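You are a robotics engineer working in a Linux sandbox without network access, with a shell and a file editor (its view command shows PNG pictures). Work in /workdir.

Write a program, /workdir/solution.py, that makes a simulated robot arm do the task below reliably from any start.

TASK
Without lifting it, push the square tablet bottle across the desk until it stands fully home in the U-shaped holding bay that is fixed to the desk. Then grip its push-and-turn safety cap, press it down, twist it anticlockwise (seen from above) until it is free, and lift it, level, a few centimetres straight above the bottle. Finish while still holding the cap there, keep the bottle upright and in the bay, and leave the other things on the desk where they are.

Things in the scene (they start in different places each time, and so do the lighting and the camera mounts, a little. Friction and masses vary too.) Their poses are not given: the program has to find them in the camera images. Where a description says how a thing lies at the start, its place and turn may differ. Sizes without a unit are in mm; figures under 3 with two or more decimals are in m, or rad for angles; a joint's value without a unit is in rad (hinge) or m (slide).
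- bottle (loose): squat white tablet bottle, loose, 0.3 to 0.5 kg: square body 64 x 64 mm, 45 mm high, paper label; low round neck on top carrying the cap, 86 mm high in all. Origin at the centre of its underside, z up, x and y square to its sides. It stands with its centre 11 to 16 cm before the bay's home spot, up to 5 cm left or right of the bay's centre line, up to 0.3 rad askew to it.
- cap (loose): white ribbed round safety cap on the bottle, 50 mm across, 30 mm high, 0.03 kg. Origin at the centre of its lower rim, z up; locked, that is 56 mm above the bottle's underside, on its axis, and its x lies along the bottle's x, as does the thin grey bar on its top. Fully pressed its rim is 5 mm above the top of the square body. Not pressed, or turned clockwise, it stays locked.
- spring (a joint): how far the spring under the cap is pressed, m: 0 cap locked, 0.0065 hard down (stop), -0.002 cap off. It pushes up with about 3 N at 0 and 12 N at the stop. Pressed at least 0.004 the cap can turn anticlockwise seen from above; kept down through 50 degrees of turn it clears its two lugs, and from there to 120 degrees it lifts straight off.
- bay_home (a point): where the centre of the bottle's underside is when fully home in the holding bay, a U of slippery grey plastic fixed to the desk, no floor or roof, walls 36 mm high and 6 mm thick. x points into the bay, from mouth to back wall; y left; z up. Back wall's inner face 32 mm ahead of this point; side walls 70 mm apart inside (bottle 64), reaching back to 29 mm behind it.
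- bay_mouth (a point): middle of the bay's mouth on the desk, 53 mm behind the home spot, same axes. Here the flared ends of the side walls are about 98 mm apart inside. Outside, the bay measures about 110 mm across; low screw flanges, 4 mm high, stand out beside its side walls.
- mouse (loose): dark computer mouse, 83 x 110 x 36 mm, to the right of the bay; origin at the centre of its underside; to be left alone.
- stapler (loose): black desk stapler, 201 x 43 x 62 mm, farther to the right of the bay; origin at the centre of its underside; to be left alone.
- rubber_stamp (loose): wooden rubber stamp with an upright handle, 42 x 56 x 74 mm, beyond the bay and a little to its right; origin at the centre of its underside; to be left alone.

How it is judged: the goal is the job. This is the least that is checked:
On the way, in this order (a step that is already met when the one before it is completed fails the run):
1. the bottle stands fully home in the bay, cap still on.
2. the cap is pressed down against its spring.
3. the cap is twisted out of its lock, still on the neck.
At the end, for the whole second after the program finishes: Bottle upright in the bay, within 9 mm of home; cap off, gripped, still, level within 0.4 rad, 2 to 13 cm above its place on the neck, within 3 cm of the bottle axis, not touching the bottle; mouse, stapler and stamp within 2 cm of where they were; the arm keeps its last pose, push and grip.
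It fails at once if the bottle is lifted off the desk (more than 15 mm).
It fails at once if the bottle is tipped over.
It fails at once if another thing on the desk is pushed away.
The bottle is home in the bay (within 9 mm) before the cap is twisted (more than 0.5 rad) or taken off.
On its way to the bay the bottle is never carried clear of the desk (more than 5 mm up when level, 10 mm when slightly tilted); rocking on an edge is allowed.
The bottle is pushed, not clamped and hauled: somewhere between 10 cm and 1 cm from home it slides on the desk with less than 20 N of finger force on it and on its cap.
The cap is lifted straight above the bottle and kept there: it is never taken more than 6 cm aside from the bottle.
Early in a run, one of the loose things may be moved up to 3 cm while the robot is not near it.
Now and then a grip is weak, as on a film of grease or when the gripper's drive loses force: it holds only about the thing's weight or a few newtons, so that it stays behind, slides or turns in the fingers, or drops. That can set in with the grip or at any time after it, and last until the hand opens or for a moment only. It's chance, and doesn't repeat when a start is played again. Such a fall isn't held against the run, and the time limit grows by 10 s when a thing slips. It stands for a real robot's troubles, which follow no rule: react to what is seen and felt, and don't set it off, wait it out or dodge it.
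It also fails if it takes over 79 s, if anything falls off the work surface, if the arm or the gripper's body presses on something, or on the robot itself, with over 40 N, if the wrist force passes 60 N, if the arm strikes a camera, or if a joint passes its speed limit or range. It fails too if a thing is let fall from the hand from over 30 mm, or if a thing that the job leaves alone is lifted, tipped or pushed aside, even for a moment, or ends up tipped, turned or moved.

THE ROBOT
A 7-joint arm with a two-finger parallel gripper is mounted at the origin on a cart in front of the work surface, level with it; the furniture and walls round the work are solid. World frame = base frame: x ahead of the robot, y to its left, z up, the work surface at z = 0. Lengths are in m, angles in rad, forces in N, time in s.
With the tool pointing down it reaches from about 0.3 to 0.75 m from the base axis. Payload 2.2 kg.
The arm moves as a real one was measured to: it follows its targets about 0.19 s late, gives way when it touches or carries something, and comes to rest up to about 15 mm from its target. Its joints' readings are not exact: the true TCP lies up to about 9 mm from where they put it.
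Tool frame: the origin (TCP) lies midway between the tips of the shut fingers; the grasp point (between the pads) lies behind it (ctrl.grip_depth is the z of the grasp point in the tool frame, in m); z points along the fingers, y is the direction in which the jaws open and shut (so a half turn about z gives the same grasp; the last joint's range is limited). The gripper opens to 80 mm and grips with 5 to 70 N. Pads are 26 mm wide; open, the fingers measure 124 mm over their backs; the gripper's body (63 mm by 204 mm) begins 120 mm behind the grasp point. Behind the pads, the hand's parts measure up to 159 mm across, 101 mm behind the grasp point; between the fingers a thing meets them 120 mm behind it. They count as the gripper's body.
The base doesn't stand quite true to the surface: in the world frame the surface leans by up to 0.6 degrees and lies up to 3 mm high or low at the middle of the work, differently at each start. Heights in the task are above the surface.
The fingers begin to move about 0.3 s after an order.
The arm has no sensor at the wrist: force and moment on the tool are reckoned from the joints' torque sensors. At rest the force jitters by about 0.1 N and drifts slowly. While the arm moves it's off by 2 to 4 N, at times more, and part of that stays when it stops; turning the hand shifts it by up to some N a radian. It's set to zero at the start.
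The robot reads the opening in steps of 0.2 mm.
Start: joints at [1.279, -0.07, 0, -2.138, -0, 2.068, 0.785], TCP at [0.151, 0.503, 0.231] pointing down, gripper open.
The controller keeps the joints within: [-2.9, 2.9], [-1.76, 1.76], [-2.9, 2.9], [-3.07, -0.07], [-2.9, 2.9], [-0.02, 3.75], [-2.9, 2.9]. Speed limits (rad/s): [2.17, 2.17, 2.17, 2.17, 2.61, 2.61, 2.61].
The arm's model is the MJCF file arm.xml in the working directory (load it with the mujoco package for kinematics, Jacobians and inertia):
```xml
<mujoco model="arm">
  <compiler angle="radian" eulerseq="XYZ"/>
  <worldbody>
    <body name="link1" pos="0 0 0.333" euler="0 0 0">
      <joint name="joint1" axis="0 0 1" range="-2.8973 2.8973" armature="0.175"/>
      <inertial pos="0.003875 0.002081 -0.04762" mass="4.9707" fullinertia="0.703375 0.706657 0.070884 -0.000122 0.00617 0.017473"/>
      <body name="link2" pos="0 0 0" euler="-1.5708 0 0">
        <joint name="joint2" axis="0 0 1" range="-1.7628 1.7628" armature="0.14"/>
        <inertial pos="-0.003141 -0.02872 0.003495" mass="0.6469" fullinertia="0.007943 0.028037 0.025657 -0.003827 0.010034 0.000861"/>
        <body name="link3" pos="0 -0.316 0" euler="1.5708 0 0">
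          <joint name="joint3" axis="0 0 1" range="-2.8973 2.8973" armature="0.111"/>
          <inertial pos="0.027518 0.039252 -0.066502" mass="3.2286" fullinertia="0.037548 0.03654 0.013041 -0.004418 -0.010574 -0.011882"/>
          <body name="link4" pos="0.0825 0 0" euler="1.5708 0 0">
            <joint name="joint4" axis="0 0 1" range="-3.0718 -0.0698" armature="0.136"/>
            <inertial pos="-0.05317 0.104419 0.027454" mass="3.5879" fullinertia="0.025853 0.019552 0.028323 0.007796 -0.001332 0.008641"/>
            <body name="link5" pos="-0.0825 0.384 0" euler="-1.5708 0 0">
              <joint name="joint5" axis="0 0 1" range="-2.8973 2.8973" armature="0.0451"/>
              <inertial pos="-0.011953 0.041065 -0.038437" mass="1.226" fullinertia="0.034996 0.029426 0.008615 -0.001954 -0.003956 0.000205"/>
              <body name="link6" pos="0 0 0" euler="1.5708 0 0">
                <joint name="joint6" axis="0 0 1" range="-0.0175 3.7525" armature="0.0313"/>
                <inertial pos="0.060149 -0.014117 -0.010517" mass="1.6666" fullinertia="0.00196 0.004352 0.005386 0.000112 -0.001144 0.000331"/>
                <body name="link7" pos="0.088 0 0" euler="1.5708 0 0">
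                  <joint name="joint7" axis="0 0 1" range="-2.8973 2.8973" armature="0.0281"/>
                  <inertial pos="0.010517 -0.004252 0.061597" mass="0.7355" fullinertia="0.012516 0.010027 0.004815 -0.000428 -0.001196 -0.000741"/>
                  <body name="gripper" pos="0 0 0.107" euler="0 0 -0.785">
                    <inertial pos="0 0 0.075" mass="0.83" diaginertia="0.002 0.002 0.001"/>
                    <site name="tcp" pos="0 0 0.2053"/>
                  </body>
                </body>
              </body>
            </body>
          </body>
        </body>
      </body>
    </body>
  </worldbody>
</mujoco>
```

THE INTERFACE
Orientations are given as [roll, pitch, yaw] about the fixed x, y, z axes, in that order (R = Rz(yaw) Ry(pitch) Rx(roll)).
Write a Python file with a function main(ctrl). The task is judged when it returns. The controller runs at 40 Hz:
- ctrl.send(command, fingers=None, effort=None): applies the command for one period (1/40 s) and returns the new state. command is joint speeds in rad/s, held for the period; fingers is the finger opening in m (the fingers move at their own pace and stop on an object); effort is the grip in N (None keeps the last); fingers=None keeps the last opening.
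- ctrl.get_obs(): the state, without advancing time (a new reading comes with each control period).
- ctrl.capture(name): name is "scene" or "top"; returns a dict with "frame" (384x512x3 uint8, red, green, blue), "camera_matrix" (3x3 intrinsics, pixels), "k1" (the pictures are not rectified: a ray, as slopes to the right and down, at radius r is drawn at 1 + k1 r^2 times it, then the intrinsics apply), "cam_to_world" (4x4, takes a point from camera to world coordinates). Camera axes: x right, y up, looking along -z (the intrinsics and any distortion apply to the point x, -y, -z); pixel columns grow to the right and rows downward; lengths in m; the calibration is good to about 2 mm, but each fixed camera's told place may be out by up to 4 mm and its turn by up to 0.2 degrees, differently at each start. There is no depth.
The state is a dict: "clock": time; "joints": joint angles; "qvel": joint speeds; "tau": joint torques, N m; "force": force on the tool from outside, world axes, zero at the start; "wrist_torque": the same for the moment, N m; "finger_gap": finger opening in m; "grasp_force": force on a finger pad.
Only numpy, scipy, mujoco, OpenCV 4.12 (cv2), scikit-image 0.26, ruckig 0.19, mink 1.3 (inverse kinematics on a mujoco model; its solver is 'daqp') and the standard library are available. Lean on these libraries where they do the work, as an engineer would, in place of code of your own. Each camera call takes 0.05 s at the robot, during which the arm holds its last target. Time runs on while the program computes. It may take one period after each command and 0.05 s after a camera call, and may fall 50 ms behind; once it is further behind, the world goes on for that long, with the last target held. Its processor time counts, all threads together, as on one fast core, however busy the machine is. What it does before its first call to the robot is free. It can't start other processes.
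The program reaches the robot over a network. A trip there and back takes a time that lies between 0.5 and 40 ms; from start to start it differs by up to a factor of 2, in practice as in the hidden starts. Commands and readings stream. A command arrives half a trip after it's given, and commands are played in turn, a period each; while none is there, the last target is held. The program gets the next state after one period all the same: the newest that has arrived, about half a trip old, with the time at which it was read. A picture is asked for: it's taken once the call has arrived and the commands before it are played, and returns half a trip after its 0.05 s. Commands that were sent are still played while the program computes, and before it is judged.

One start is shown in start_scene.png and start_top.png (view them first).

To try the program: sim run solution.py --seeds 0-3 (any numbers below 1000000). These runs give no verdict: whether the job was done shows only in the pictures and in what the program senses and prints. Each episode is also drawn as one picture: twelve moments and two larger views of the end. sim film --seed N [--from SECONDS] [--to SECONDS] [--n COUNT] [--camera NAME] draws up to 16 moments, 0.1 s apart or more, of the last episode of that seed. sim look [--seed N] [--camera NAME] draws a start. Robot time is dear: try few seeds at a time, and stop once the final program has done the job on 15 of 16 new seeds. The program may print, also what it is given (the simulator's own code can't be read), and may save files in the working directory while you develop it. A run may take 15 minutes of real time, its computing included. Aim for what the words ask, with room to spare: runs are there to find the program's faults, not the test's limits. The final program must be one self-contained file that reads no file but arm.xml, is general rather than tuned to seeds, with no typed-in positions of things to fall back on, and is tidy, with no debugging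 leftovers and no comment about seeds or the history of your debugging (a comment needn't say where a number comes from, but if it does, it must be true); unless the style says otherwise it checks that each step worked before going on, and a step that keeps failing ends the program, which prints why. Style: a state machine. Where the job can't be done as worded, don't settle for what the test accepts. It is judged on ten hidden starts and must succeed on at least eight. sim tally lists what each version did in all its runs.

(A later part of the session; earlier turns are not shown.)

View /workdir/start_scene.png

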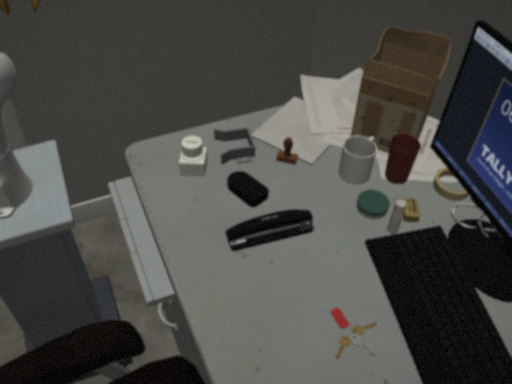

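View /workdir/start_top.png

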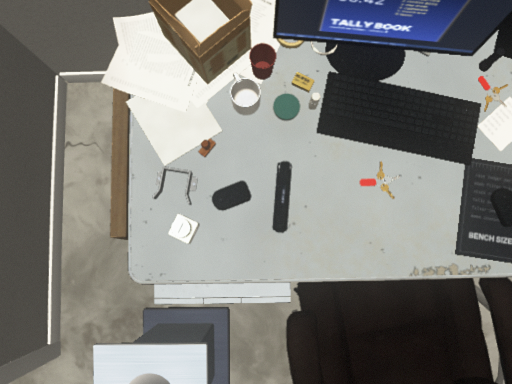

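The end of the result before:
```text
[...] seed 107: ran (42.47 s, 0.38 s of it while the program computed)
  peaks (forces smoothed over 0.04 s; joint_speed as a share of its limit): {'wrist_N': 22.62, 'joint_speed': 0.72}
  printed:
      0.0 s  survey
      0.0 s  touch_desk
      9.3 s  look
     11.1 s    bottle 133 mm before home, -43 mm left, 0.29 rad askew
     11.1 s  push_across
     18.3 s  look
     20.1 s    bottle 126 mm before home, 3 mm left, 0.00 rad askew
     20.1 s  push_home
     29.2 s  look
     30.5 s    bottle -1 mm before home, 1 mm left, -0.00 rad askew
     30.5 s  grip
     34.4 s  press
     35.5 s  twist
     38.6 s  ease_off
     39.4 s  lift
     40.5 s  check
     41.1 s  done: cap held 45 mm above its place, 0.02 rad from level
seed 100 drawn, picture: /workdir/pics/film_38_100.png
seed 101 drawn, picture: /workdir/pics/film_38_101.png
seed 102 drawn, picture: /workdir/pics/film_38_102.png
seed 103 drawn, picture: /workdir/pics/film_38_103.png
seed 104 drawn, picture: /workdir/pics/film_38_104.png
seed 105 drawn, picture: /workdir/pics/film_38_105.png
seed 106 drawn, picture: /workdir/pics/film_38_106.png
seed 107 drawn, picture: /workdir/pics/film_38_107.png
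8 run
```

```bash
cd /workdir; sim run solution.py --seeds 108-115 | grep 'seed\|peaks\|trouble\|done\|giving\|before home\|Error\|Trace'
python - <<'E'
import cv2,glob,numpy as np
for part,rng in enumerate((range(100,108),range(108,116))):
    T=[]
    for s in rng:
        im=cv2.imread(sorted(glob.glob(f'pics/film_*_{s}.png'))[-1])
        first=cv2.resize(im[:225,:300],(600,450),interpolation=cv2.INTER_CUBIC);end=im[675:1125,600:1200]
        t=np.hstack([first[90:360,170:410],end[90:360,170:410]]);t=cv2.resize(t,None,fx=1.3,fy=1.3);cv2.putText(t,str(s),(5,20),0,.7,(0,255,0),2);T.append(t)
    T.append(T[0]*0)
    cv2.imwrite(f'pics/end{part}.png',np.vstack([np.hstack(T[i:i+3]) for i in (0,3,6)]))
E
```

View /workdir/pics/end0.png

View /workdir/pics/end1.png

```bash
cd /workdir; sed -n '1,/^# ---.* arm/p' solution.py; grep -c '^def \|    def ' solution.py; grep '^def \|    def ' solution.py | sort | uniq -d
```

```text
seed 108: ran (42.55 s, 0.34 s of it while the program computed)
  peaks (forces smoothed over 0.04 s; joint_speed as a share of its limit): {'wrist_N': 21.02, 'joint_speed': 0.67}
     11.1 s    bottle 145 mm before home, -44 mm left, 0.23 rad askew
     19.8 s    bottle 138 mm before home, -1 mm left, 0.00 rad askew
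     30.6 s    bottle -0 mm before home, 1 mm left, -0.01 rad askew
     41.2 s  done: cap held 44 mm above its place, 0.02 rad from level
seed 109: ran (42.39 s, 0.72 s of it while the program computed)
  peaks (forces smoothed over 0.04 s; joint_speed as a share of its limit): {'wrist_N': 22.06, 'joint_speed': 0.77}
     11.2 s    bottle 131 mm before home, -32 mm left, 0.02 rad askew
     19.8 s    bottle 131 mm before home, -0 mm left, 0.01 rad askew
     30.6 s    bottle -0 mm before home, 1 mm left, -0.00 rad askew
     41.1 s  done: cap held 43 mm above its place, 0.03 rad from level
seed 110: ran (42.41 s, 0.56 s of it while the program computed)
  peaks (forces smoothed over 0.04 s; joint_speed as a share of its limit): {'wrist_N': 22.89, 'joint_speed': 0.77}
     11.2 s    bottle 145 mm before home, 36 mm left, 0.13 rad askew
     19.5 s    bottle 147 mm before home, 1 mm left, 0.01 rad askew
     30.4 s    bottle -0 mm before home, 2 mm left, 0.00 rad askew
     41.1 s  done: cap held 44 mm above its place, 0.04 rad from level
seed 111: ran (42.07 s, 0.49 s of it while the program computed)
  peaks (forces smoothed over 0.04 s; joint_speed as a share of its limit): {'wrist_N': 21.61, 'joint_speed': 0.68}
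     11.0 s    bottle 125 mm before home, -42 mm left, 0.28 rad askew
     19.9 s    bottle 117 mm before home, -2 mm left, 0.01 rad askew
     30.2 s    bottle 0 mm before home, -0 mm left, -0.00 rad askew
     40.7 s  done: cap held 41 mm above its place, 0.07 rad from level
seed 112: ran (41.28 s, 0.72 s of it while the program computed)
  peaks (forces smoothed over 0.04 s; joint_speed as a share of its limit): {'wrist_N': 21.68, 'joint_speed': 0.64}
     10.6 s    bottle 151 mm before home, -3 mm left, -0.15 rad askew
     21.7 s    bottle -0 mm before home, -0 mm left, -0.00 rad askew
     26.2 s    trouble: the fingers slipped on the cap
     29.2 s    bottle -1 mm before home, -0 mm left, -0.00 rad askew
     40.0 s  done: cap held 44 mm above its place, 0.02 rad from level
seed 113: ran (42.23 s, 0.38 s of it while the program computed)
  peaks (forces smoothed over 0.04 s; joint_speed as a share of its limit): {'wrist_N': 22.62, 'joint_speed': 0.77}
     11.0 s    bottle 138 mm before home, 47 mm left, -0.19 rad askew
     19.8 s    bottle 133 mm before home, -2 mm left, -0.00 rad askew
     30.4 s    bottle 1 mm before home, 1 mm left, 0.00 rad askew
     40.9 s  done: cap held 42 mm above its place, 0.05 rad from level
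seed 114: ran (41.6 s, 0.53 s of it while the program computed)
  peaks (forces smoothed over 0.04 s; joint_speed as a share of its limit): {'wrist_N': 22.2, 'joint_speed': 0.77}
     11.5 s    bottle 131 mm before home, 12 mm left, 0.02 rad askew
     19.0 s    bottle 131 mm before home, -1 mm left, 0.01 rad askew
     29.6 s    bottle -0 mm before home, 1 mm left, 0.00 rad askew
     40.3 s  done: cap held 40 mm above its place, 0.03 rad from level
seed 115: ran (42.74 s, 0.38 s of it while the program computed)
  peaks (forces smoothed over 0.04 s; joint_speed as a share of its limit): {'wrist_N': 22.96, 'joint_speed': 0.77}
     11.1 s    bottle 154 mm before home, -39 mm left, -0.05 rad askew
     19.8 s    bottle 155 mm before home, 0 mm left, -0.00 rad askew
     30.9 s    bottle -1 mm before home, 1 mm left, -0.01 rad askew
     41.4 s  done: cap held 41 mm above its place, 0.04 rad from level
seed 108 drawn, picture: /workdir/pics/film_46_108.png
seed 109 drawn, picture: /workdir/pics/film_46_109.png
seed 110 drawn, picture: /workdir/pics/film_46_110.png
seed 111 drawn, picture: /workdir/pics/film_46_111.png
seed 112 drawn, picture: /workdir/pics/film_46_112.png
seed 113 drawn, picture: /workdir/pics/film_46_113.png
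seed 114 drawn, picture: /workdir/pics/film_46_114.png
seed 115 drawn, picture: /workdir/pics/film_46_115.png
```

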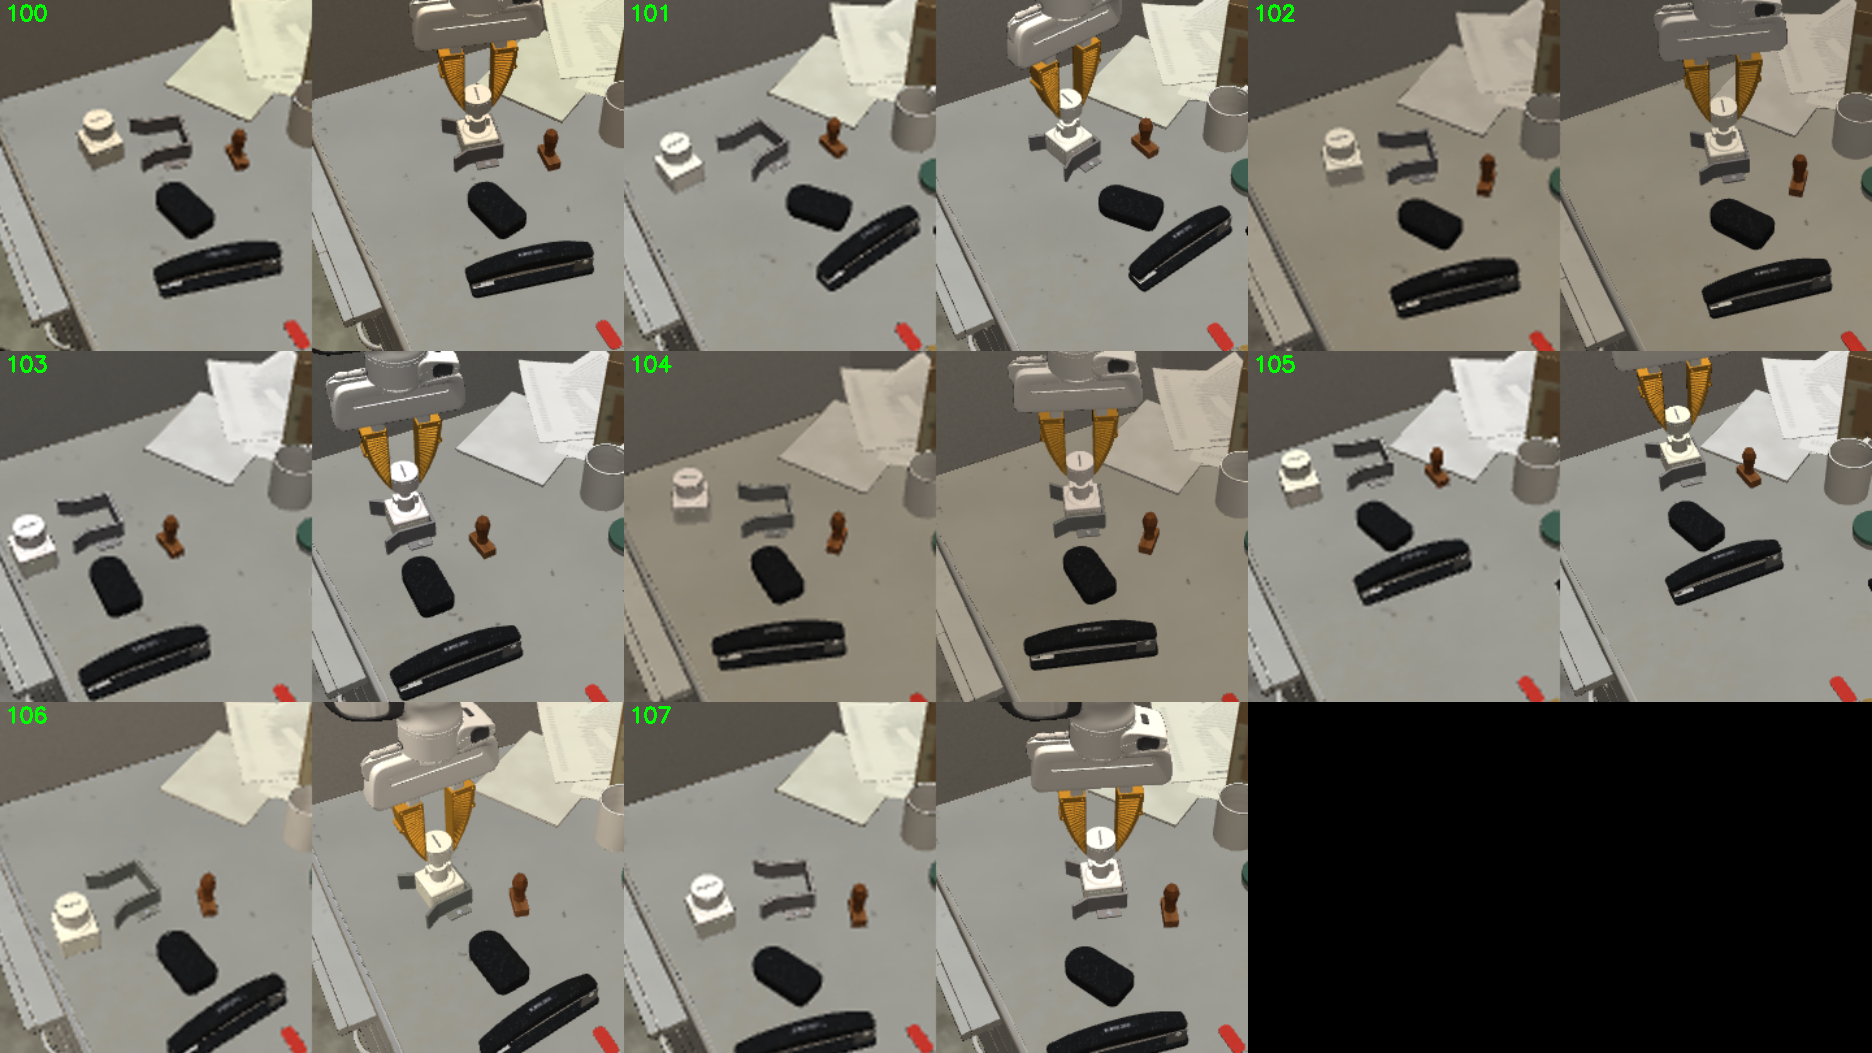

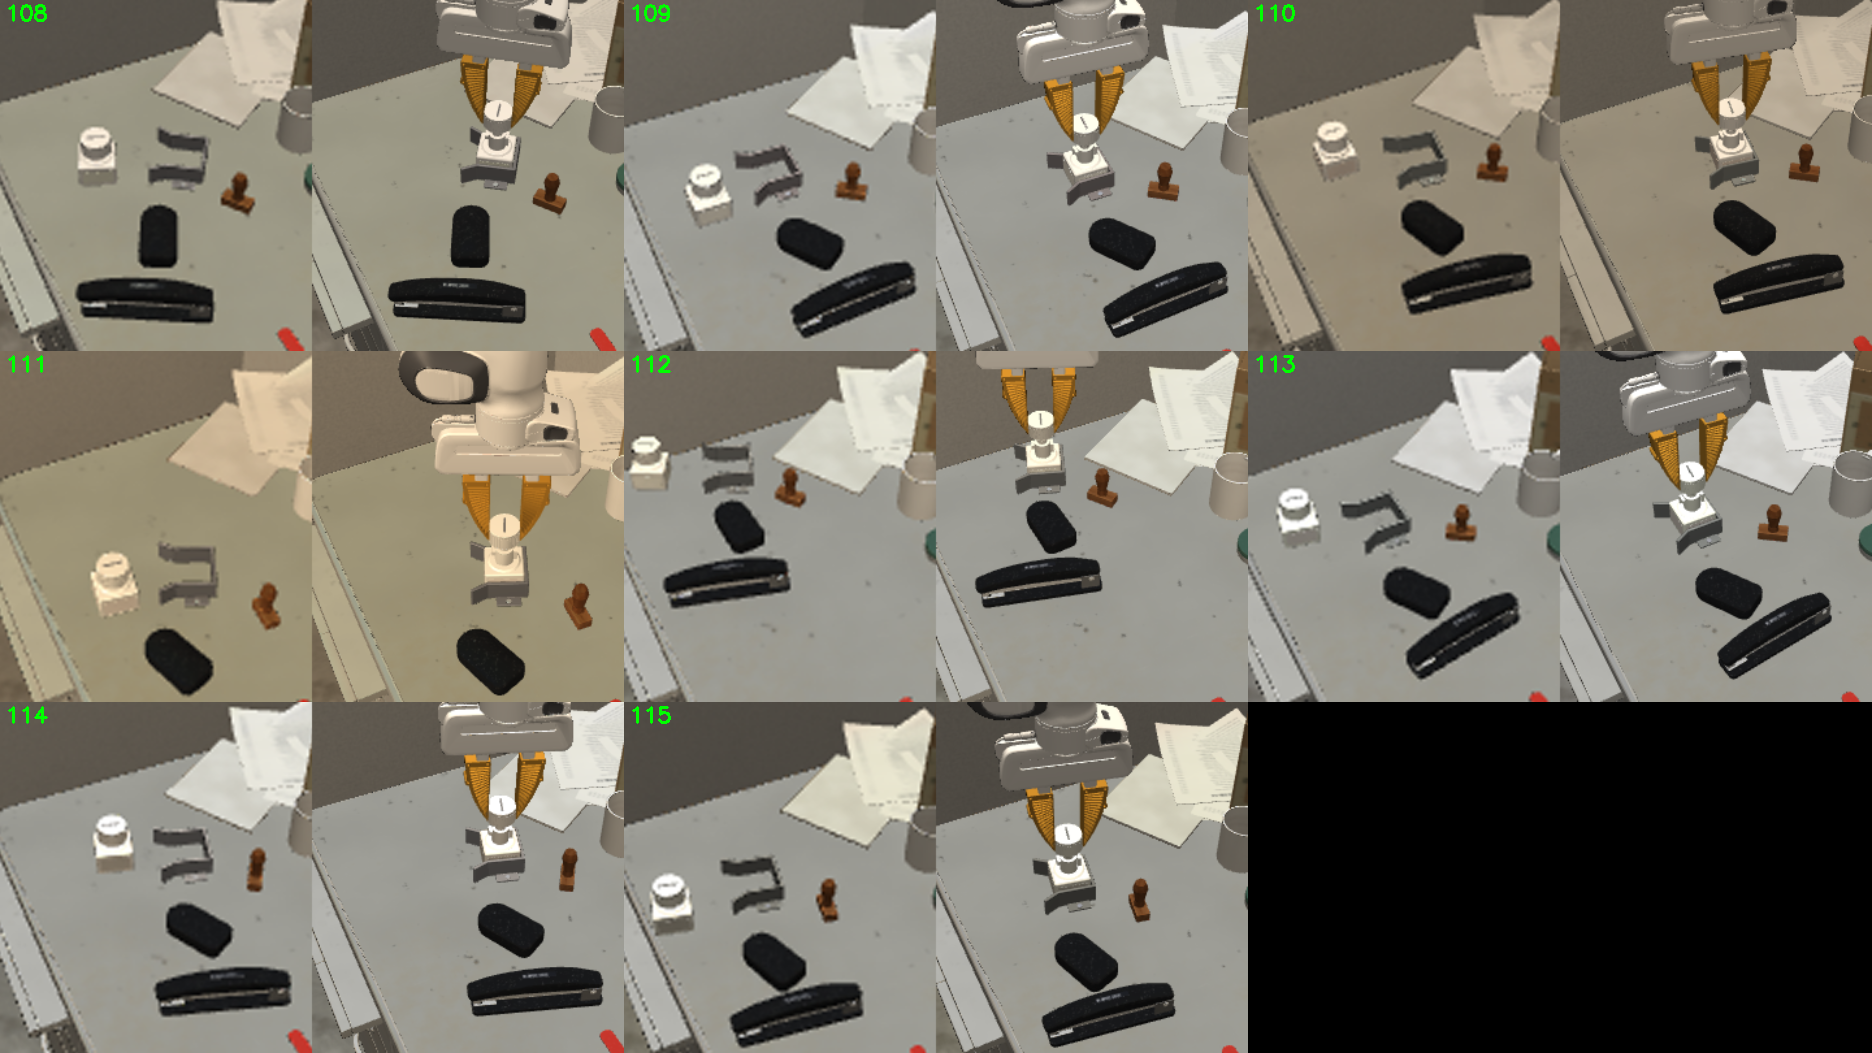

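```text
"""Push a tablet bottle into its bay, then press, twist and lift its safety cap.

Poses come from fitting rendered models of the bay, bottle, cap and fingers to
the camera pictures. The job is a state machine (class Job): every state checks
its result and names the next state. A flat pose is (x, y, yaw); a hand pose is
(x, y, z, yaw, pitch) of the fingertips, pointing down but for the pitch, which
is about the line along which the jaws shut.
"""
from collections import Counter, deque

import cv2
import mink
import mujoco
import numpy as np
import ruckig
from scipy.spatial import cKDTree
from scipy.spatial.transform import Rotation

cv2.setNumThreads(1)

# Sizes of the things and of the hand, m.
BODY_HALF, BODY_TOP = 0.032, 0.045
NECK_RADIUS, NECK_TOP = 0.021, 0.078
CAP_RADIUS, CAP_HEIGHT, CAP_RIM = 0.025, 0.030, 0.056
SPRING_TRAVEL = 0.0065
BAY_HALF, BAY_WALL, BAY_TOP = 0.035, 0.006, 0.036
BAY_THROAT, BAY_MOUTH, MOUTH_HALF = -0.029, -0.053, 0.049
PAD_HALF, OPEN = 0.013, 0.080
FINGER_END = ((0.0, 0.001), (0.035, 0.019), (0.070, 0.032))    # (height above the tip, thickness)
FINGER_ROOT = ((0.060, 0.030), (0.100, 0.046), (0.140, 0.046))


class Failure(Exception):
    """The job cannot go on; the message says why."""


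# ---------------------------------------------------------------- geometry

def wrap(angle, period=2 * np.pi):
    return (angle + period / 2) % period - period / 2


def turn(yaw):
    c, s = np.cos(yaw), np.sin(yaw)
    return np.array([[c, -s], [s, c]])


def to_world(pose, xy):
    return np.asarray(xy) @ turn(pose[2]).T + pose[:2]


def to_local(pose, xy):
    return (np.asarray(xy) - pose[:2]) @ turn(pose[2])


def at_height(xy, z):
    xy = np.asarray(xy, float)
    return np.concatenate([xy, np.full(xy.shape[:-1] + (1,), z)], -1)


def rectangle(x0, x1, y0, y1):
    return np.array([[x0, y0], [x1, y0], [x1, y1], [x0, y1]])


def circle(radius, n=16):
    a = np.arange(n) * 2 * np.pi / n
    return radius * np.c_[np.cos(a), np.sin(a)]


def trace(corners, step=0.002):
    """Closely spaced points along a polyline."""
    corners = np.asarray(corners)
    return np.vstack([np.linspace(a, b, int(np.linalg.norm(b - a) / step) + 2)
                      for a, b in zip(corners, corners[1:])])


# A solid is a convex prism, given by the corners of its two ends: shape (2, n, 3).
# Lists of solids are in drawing order, the hindmost first.

def upright(outline, z0, z1):
    return np.array([at_height(outline, z0), at_height(outline, z1)])


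def bay_solids(bay):
    outer = BAY_HALF + BAY_WALL
    side = rectangle(BAY_THROAT, BODY_HALF, BAY_HALF, outer)
    flare = np.array([[BAY_THROAT, BAY_HALF], [BAY_MOUTH, MOUTH_HALF]])
    flare = np.vstack([flare, flare[::-1] + BAY_WALL * np.array([0.5, 0.866])])
    flange = rectangle(-0.016, 0.024, outer, 0.055)
    parts = [(rectangle(BODY_HALF, BODY_HALF + BAY_WALL, -outer, outer), BAY_TOP)]
    for mirror in ([1, 1], [1, -1]):
        parts += [(side * mirror, BAY_TOP), (flare * mirror, BAY_TOP), (flange * mirror, 0.004)]
    return [upright(to_world(bay, outline), 0, top) for outline, top in parts]


def cap_solid(rim, tilt=(0, 0)):
    """The cap, from the centre of its rim and its tilt (a level rotation vector)."""
    shape = upright(circle(CAP_RADIUS), 0, CAP_HEIGHT)
    return shape @ Rotation.from_rotvec([*tilt, 0]).as_matrix().T + rim


def cap_axis(cap):
    return (cap[1, 0] - cap[0, 0]) / CAP_HEIGHT


def desk_solids(camera, bay, bottle=None, cap=None):
    """The bay or the bottle or both. The cap, drawn last, is in its place unless given."""
    if bottle is None:
        return camera.far_first(bay_solids(bay))
    square = rectangle(-BODY_HALF, BODY_HALF, -BODY_HALF, BODY_HALF)
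    body = upright(to_world(bottle, square), 0, BODY_TOP)
    neck = upright(circle(NECK_RADIUS, 12) + bottle[:2], BODY_TOP, NECK_TOP)
    if cap is None:
        cap = cap_solid(at_height(bottle[:2], CAP_RIM))
    return camera.far_first([body] + ([] if bay is None else bay_solids(bay))) + [neck, cap]


def hand_axes(hand):
    """Columns: across the pads, along the jaws, and up the fingers."""
    return Rotation.from_euler("ZY", hand[3:]).as_matrix()


def finger_solids(camera, hand, gap, back=FINGER_END):
    profile = [*back, (back[-1][0], 0), (back[0][0], 0)]
    fingers = np.array([[[(x, side * (gap / 2 + t), h) for h, t in profile]
                         for x in (-PAD_HALF, PAD_HALF)] for side in (1, -1)])
    return camera.far_first(fingers @ hand_axes(hand).T + hand[:3])


def hand_top_solids(camera, hand, gap):
    """Rough hulls of the rest of the hand, to mask it in pictures."""
    body = upright(rectangle(-0.035, 0.035, -0.105, 0.105), 0.135, 0.22)
    return finger_solids(camera, hand, gap, FINGER_ROOT) + [body @ hand_axes(hand).T + hand[:3]]


# ------------------------------------------------------------------ vision

class Picture:
    """A picture (the mean of some frames) with its camera's calibration."""

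    def __init__(self, shots, blur, shift):
        self.rgb = np.mean([s["frame"] for s in shots], 0).astype(np.float32)
        self.grey = self.rgb.mean(2)
        self.light = 120 * (self.rgb / 120) ** 2.2    # the lens blurs light, not pixel values
        self.matrix, self.k1 = shots[0]["camera_matrix"], shots[0]["k1"]
        self.axes = shots[0]["cam_to_world"][:3, :3]
        self.eye = shots[0]["cam_to_world"][:3, 3] + shift
        self.blur = blur

    def project(self, points):
        p = (points - self.eye) @ self.axes
        slopes = p[..., :2] / p[..., 2:] * [-1, 1]
        slopes = slopes * (1 + self.k1 * (slopes ** 2).sum(-1, keepdims=True))
        return slopes * np.diag(self.matrix)[:2] + self.matrix[:2, 2]

    def sample(self, image, points):
        uv = self.project(points).astype(np.float32)
        return cv2.remap(image, uv, None, cv2.INTER_LINEAR, borderMode=cv2.BORDER_REPLICATE)

    def far_first(self, solids):
        return sorted(solids, key=lambda s: -np.linalg.norm(s.mean((0, 1))[:2] - self.eye[:2]))

    def across(self, xy):
        """Level unit vector that runs to the right in the picture, at a place."""
        ahead = xy - self.eye[:2]
        return np.array([ahead[1], -ahead[0]]) / np.linalg.norm(ahead)

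    def silhouette(self, solids, grow=0):
        mask = np.zeros(self.grey.shape, np.uint8)
        for solid in solids:
            hull = cv2.convexHull(np.rint(self.project(solid.reshape(-1, 3)) * 16).astype(np.int32))
            cv2.fillConvexPoly(mask, hull, 1, shift=4)
        return cv2.dilate(mask, cv2.getStructuringElement(cv2.MORPH_ELLIPSE, (2 * grow + 1,) * 2))


class Comparison:
    """Compares drawings of solids with the part of a picture round some of them.

    Each face gets the flat colour that fits best, so nothing is assumed about
    colours or lighting. The background is the backdrop (an earlier picture without
    the solids) if there is one, and is otherwise carried in from round the outline.
    """
    FINE = 4

    def __init__(self, picture, solids, focus, hidden=0, backdrop=None):
        self.picture = picture
        used = picture.silhouette(focus, 3)
        x, y, w, h = cv2.boundingRect(cv2.dilate(used, np.ones((9, 9))))
        window = np.s_[y:y + h, x:x + w]
        self.corner, self.size = np.array([x, y]), (w, h)
        light = picture.light[window]
        outside = ((1 - picture.silhouette(solids, 2)) * (1 - hidden))[window].astype(np.float32)
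        if backdrop is None:
            total, weight = (cv2.GaussianBlur(a, (0, 0), 1.5) + 1e-3 * cv2.GaussianBlur(a, (0, 0), 6)
                             for a in (light * outside[..., None], outside))
            background = total / (weight[..., None] + 1e-9)
        else:
            background = backdrop.light[window]
            background = background * np.median((light / (background + 0.1))[outside > 0], 0)
        self.used = (used * (1 - hidden))[window] > 0
        self.background = background[self.used]
        self.seen = light[self.used]
        rows, cols = np.indices((h * self.FINE, w * self.FINE)) // self.FINE
        self.pixel = (rows * w + cols).ravel()

        labels = self.labels(solids)
        self.faces = np.union1d(labels, [0])
        cover = np.bincount(self.pixel * len(self.faces) + np.searchsorted(self.faces, labels.ravel()),
                            minlength=w * h * len(self.faces)).reshape(h, w, -1)
        cover = self.soften(cover.astype(np.float32) / self.FINE ** 2)
        wanted = self.seen - cover[:, :1] * self.background
        faces, self.weight = cover[:, 1:], np.ones((len(cover), 1))
        mean = self.seen.mean(0)
        for _ in range(3):
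            weighted = faces * self.weight
            colours = np.linalg.solve(weighted.T @ faces + 0.01 * np.eye(faces.shape[1]),
                                      weighted.T @ wanted + 0.01 * mean)
            self.error = wanted - faces @ colours
            size = np.linalg.norm(self.error, axis=1, keepdims=True)
            self.weight = 1 / (1 + (size / (3 * np.median(size) + 6)) ** 2)
        self.cover = cover
        self.contrast = np.abs(self.seen - mean).mean()
        self.misfit = np.abs(self.error).mean() / self.contrast
        self.palette = np.tile(np.append(mean, 0).astype(np.float32), (256, 1))
        self.palette[0] = [0, 0, 0, 1]
        self.palette[self.faces[1:], :3] = colours

    def soften(self, image):
        return cv2.GaussianBlur(image, (0, 0), self.picture.blur).reshape(*self.used.shape, -1)[self.used]

    def labels(self, solids):
        """Finely drawn image of face numbers; 0 is the background."""
        image = np.zeros((self.size[1] * self.FINE, self.size[0] * self.FINE), np.uint8)
        number = 1
        for solid in solids:
            n = solid.shape[1]
            uv = (self.picture.project(solid) - self.corner + 0.5) * self.FINE - 0.5
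            spokes = uv - uv.mean((0, 1))    # OpenCV fills half a pixel beyond an outline
            uv -= 0.7 * spokes / np.linalg.norm(spokes, axis=2, keepdims=True)
            uv = np.rint(uv * 16).astype(np.int32)
            after = np.roll(solid, -1, 1)
            centres = np.vstack([(solid + after).mean(0) / 2, solid.mean(1)])
            axis = solid[1, 0] - solid[0, 0]
            normals = np.vstack([np.cross(after[0] - solid[0], axis), axis, axis])
            outward = (normals * (centres - centres[n:].mean(0))).sum(1)
            facing = outward * (normals * (self.picture.eye - centres)).sum(1) > 0
            for i in np.flatnonzero(facing):
                j = (i + 1) % n
                outline = uv[i - n] if i >= n else uv[[0, 0, 1, 1], [i, j, j, i]]
                cv2.fillConvexPoly(image, outline, int(number + i), shift=4)
            number += n + 2
        return image

    def draw(self, solids):
        fine = self.palette.take(self.labels(solids), 0)
        image = self.soften(cv2.resize(fine, self.size, interpolation=cv2.INTER_AREA))
        return image[:, :3] + image[:, 3:] * self.background


def fit(pictures, model, start, steps, focus=None, hidden=0, backdrop=None, rounds=10):
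    """Gauss-Newton fit of the parameters p of the solids model(picture, p) to pictures.

    Only the surroundings of the solids focus(picture, p) are compared, and not the
    pixels masked as hidden. Returns the parameters and the mean misfit.
    """
    p, steps = np.array(start, float), np.asarray(steps)
    for _ in range(rounds):
        slopes, errors, misfits = [], [], []
        for picture in pictures:
            c = Comparison(picture, model(picture, p), (focus or model)(picture, p), hidden, backdrop)
            scale = np.sqrt(c.weight) / c.contrast
            slope = np.hstack([c.draw(model(picture, p + d)) - c.draw(model(picture, p - d))
                               for d in np.diag(steps)]) * scale / 2
            # Leave out whatever a change of the faces' colours explains as well.
            faces = c.cover[:, 1:] * np.sqrt(c.weight)
            slope -= faces @ np.linalg.solve(faces.T @ faces + 0.01 * np.eye(faces.shape[1]), faces.T @ slope)
            slopes.append(slope.reshape(-1, len(p), 3).swapaxes(1, 2).reshape(-1, len(p)))
            errors.append((c.error * scale).ravel())
            misfits.append(c.misfit)
        move = np.linalg.lstsq(np.vstack(slopes), np.concatenate(errors), rcond=1e-3)[0]
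        p += np.clip(move, -3, 3) * steps
        if np.abs(move).max() < 0.2:
            break
    return p, np.mean(misfits)


class Plan:
    """A square grid on the desk, to look at pictures as if from straight above."""
    CELL = 0.002

    def __init__(self, centre, half):
        ticks = np.arange(-half, half, self.CELL)
        self.xy = np.stack(np.meshgrid(ticks, ticks), -1) + centre

    def view(self, picture, image, z):
        return picture.sample(image, at_height(self.xy, z))

    def place(self, cell):
        return self.xy[0, 0] + np.asarray(cell) * self.CELL


def spot_bottle(top, centre, half):
    """Rough pose of the bottle: the bright square of its size in the top picture."""
    plan = Plan(centre, half)
    grey = plan.view(top, top.grey, BODY_TOP)
    desk = np.median(plan.view(top, top.grey, 0))
    found = []
    for share in np.arange(0.2, 0.95, 0.08):
        mask = (grey > desk + share * (np.percentile(grey, 99.5) - desk)).astype(np.uint8)
        mask = cv2.morphologyEx(mask, cv2.MORPH_CLOSE, np.ones((3, 3)))
        mask = cv2.morphologyEx(mask, cv2.MORPH_OPEN, circle_kernel(5))
        for contour in cv2.findContours(mask, cv2.RETR_EXTERNAL, cv2.CHAIN_APPROX_SIMPLE)[0]:
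            middle, sides, angle = cv2.minAreaRect(contour)
            wrong = np.abs(np.array(sides) * plan.CELL / (2 * BODY_HALF) - 1).sum()
            wrong += 2 * (1 - cv2.contourArea(contour) / max(np.prod(sides), 1))
            found.append((wrong, *plan.place(middle), np.radians(angle)))
    if not found or min(found)[0] > 0.6:
        return None
    return np.array(min(found)[1:])


def circle_kernel(size):
    return cv2.getStructuringElement(cv2.MORPH_ELLIPSE, (size, size))


def bay_line(offset):
    """Polyline along the bay's walls, this far outward of their inner faces."""
    half = np.array([[BAY_MOUTH, MOUTH_HALF + offset], [BAY_THROAT, BAY_HALF + offset],
                     [BODY_HALF + offset, BAY_HALF + offset]])
    return np.vstack([half, half[::-1] * [1, -1]])


def spot_bay(top, scene, bottle):
    """Rough pose of the bay: the dark U, in both pictures, that opens towards the bottle."""
    plan, reach = Plan(bottle[:2], 0.28), 36
    darkness = []
    for picture, width in ((top, 7), (scene, 25)):
        grey = np.log(plan.view(picture, picture.grey, BAY_TOP / 2) + 10)
        darkness.append(np.minimum(cv2.morphologyEx(grey, cv2.MORPH_BLACKHAT, circle_kernel(width)), 0.4))
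    places = plan.xy[reach:-reach, reach:-reach]
    best = (-np.inf, None)
    for yaw in np.arange(-np.pi, np.pi, 0.08):
        if abs(wrap(yaw - bottle[2], np.pi / 2)) > 0.6:
            continue
        template = np.zeros((2 * reach + 1,) * 2, np.float32)
        line = (bay_line(BAY_WALL / 2) @ turn(yaw).T / plan.CELL + reach) * 16
        cv2.polylines(template, [line.astype(np.int32)], False, 1.0, 2, shift=4)
        score = sum(cv2.matchTemplate(d, cv2.GaussianBlur(template, (0, 0), s), cv2.TM_CCOEFF_NORMED)
                    for d, s in zip(darkness, (1, 3)))
        ahead, aside = np.moveaxis((places - bottle[:2]) @ turn(yaw), -1, 0)
        score[(ahead < 0.06) | (ahead > 0.21) | (np.abs(aside) > 0.10)] = -1
        cell = np.unravel_index(score.argmax(), score.shape)
        if score[cell] > best[0]:
            best = (score[cell], np.append(places[cell], yaw))
    return best[1] if best[0] > 0.6 else None


def find_fingers(scene, backdrop, hand, gap):
    """Level shift from a reckoned hand pose to where the fingers are seen, or None."""
    def ends(_, shift):
        return finger_solids(scene, hand + [*shift, 0, 0, 0], gap)

    def rest(shift):
        return scene.silhouette(hand_top_solids(scene, hand + [*shift, 0, 0, 0], gap), 1)

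    def warmth(picture):
        return np.log((picture.rgb[..., 0] + 5) / (picture.rgb[..., 2] + 5))

    orange = np.clip((warmth(scene) - warmth(backdrop)) / 0.4, 0, 1)
    reckoned = ends(scene, (0, 0))
    rows, cols = np.nonzero(scene.silhouette(reckoned, 4) > rest((0, 0)))
    inside = scene.silhouette(reckoned)[rows, cols] > 0
    shifts = Plan(np.zeros(2), 0.028).xy.reshape(-1, 2)
    moves = np.rint(scene.project(hand[:3] + at_height(shifts, 0)) - scene.project(hand[:3])).astype(int)
    seen = orange[rows + moves[:, 1:], cols + moves[:, :1]]
    contrast = seen[:, inside].mean(1) - seen[:, ~inside].mean(1)
    if contrast.max() < 0.3:
        return None
    rough = shifts[contrast.argmax()]
    shift, misfit = fit([scene], ends, rough, [0.001, 0.001], hidden=rest(rough), backdrop=backdrop)
    return shift if misfit < 0.7 and np.linalg.norm(shift - rough) < 0.012 else None


def dark_things(top, centre):
    """Points on the desk covered by dark things (mouse, stapler) round a place."""
    plan = Plan(centre, 0.2)
    value = plan.view(top, top.rgb.max(2), 0.02)
    dark = (value < 0.45 * np.median(value)).astype(np.uint8)
    return plan.xy[cv2.morphologyEx(dark, cv2.MORPH_OPEN, circle_kernel(9)) > 0]


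def find_loose_cap(pictures, bay, bottle):
    """The solid of a cap that lies somehow on the neck, or None if none is seen there."""
    behind = {picture: desk_solids(picture, bay, bottle)[:-1] for picture in pictures}
    space = [upright(circle(CAP_RADIUS + 0.012) + bottle[:2], CAP_RIM, NECK_TOP + CAP_HEIGHT)]

    def model(picture, p):
        return behind[picture] + [cap_solid(p[:3], p[3:])]

    tilts = [(0, 0), *circle(0.3, 6), *circle(0.55, 8)]
    starts = [[*bottle[:2], rim, *tilt] for rim in (CAP_RIM + 0.002, CAP_RIM + 0.009) for tilt in tilts]
    starts.append([*bottle[:2], NECK_TOP - 0.004, 0, 0])
    starts.sort(key=lambda p: sum(Comparison(picture, model(picture, p), space).misfit for picture in pictures))
    fits = [fit(pictures, model, p, [0.001] * 3 + [0.04] * 2, focus=lambda *_: space, rounds=8)
            for p in starts[:2]]
    p, misfit = min(fits, key=lambda result: result[1])
    cap = cap_solid(p[:3], p[3:])
    barred = any(bar_heading(picture, cap) is not None for picture in pictures)
    return cap if misfit < 0.4 and barred else None


def bar_heading(scene, cap):
    """Heading (modulo a half turn) of the grey bar on a cap, or None if it is not seen."""
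    centre = cap[1].mean(0)
    normal = cap_axis(cap)
    headings = np.radians(np.arange(0, 180, 2))
    along = np.c_[np.cos(headings), np.sin(headings)][:, None]
    line = along * np.linspace(-0.012, 0.012, 13)[:, None]
    beside = along[..., ::-1] * [-1, 1]

    def grey(xy):
        points = np.concatenate([xy, -(xy @ normal[:2, None]) / normal[2]], -1)
        return scene.sample(scene.grey, centre + points)

    scores = []
    for shift in np.linspace(-0.003, 0.003, 7):
        middle = line + shift * beside
        darker = np.minimum(grey(middle + 0.007 * beside), grey(middle - 0.007 * beside)) - grey(middle)
        scores.append(darker.mean(1) - darker.std(1))
    score = np.max(scores, 0)
    if score.max() < 0.02 * np.median(grey(line)):
        return None
    weight = np.maximum(score - score.max() / 2, 0)
    return np.angle(weight @ np.exp(2j * headings)) / 2


# --------------------------------------------------------------------- arm
101
        def trouble():
    def __init__(self, ctrl):
```

```bash
cd /workdir; sim tally; grep -n -i 'dbg\|seed\|pickle\|open(' solution.py
```

```text
version 1, dev/grab.py: 8 runs, on seeds 0-7; peak wrist force 0 N, highest fall 0 mm, largest shift of a thing to be left alone 0 mm
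version 2, dev/probe.py: 1 runs, on seeds 2; peak wrist force 18 N, highest fall 0 mm, largest shift of a thing to be left alone 0 mm
version 3, dev/dbg.py: 1 runs, on seeds 0; peak wrist force 7 N, highest fall 0 mm, largest shift of a thing to be left alone 0 mm
version 4, dev/dbg.py: 2 runs, on seeds 0-1; peak wrist force 22 N, highest fall 1 mm, largest shift of a thing to be left alone 0 mm
version 5, dev/dbg.py: 4 runs, on seeds 2-5; peak wrist force 23 N, highest fall 0 mm, largest shift of a thing to be left alone 0 mm
version 6, dev/dbg.py: 6 runs, on seeds 3-8; peak wrist force 24 N, highest fall 0 mm, largest shift of a thing to be left alone 0 mm
version 7, dev/faults.py: 3 runs, on seeds 3,5,8; peak wrist force 24 N, highest fall 18 mm, largest shift of a thing to be left alone 0 mm
version 8, dev/faults.py: 3 runs, on seeds 3,7-8; peak wrist force 24 N, highest fall 16 mm, largest shift of a thing to be left alone 0 mm
version 9, dev/faults.py: 2 runs, on seeds 7-8; peak wrist force 24 N, highest fall 16 mm, largest shift of a thing to be left alone 0 mm
version 10, solution.py as it stands: 16 runs, on seeds 100-115; peak wrist force 26 N, highest fall 0 mm, largest shift of a thing to be left alone 0 mm
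```

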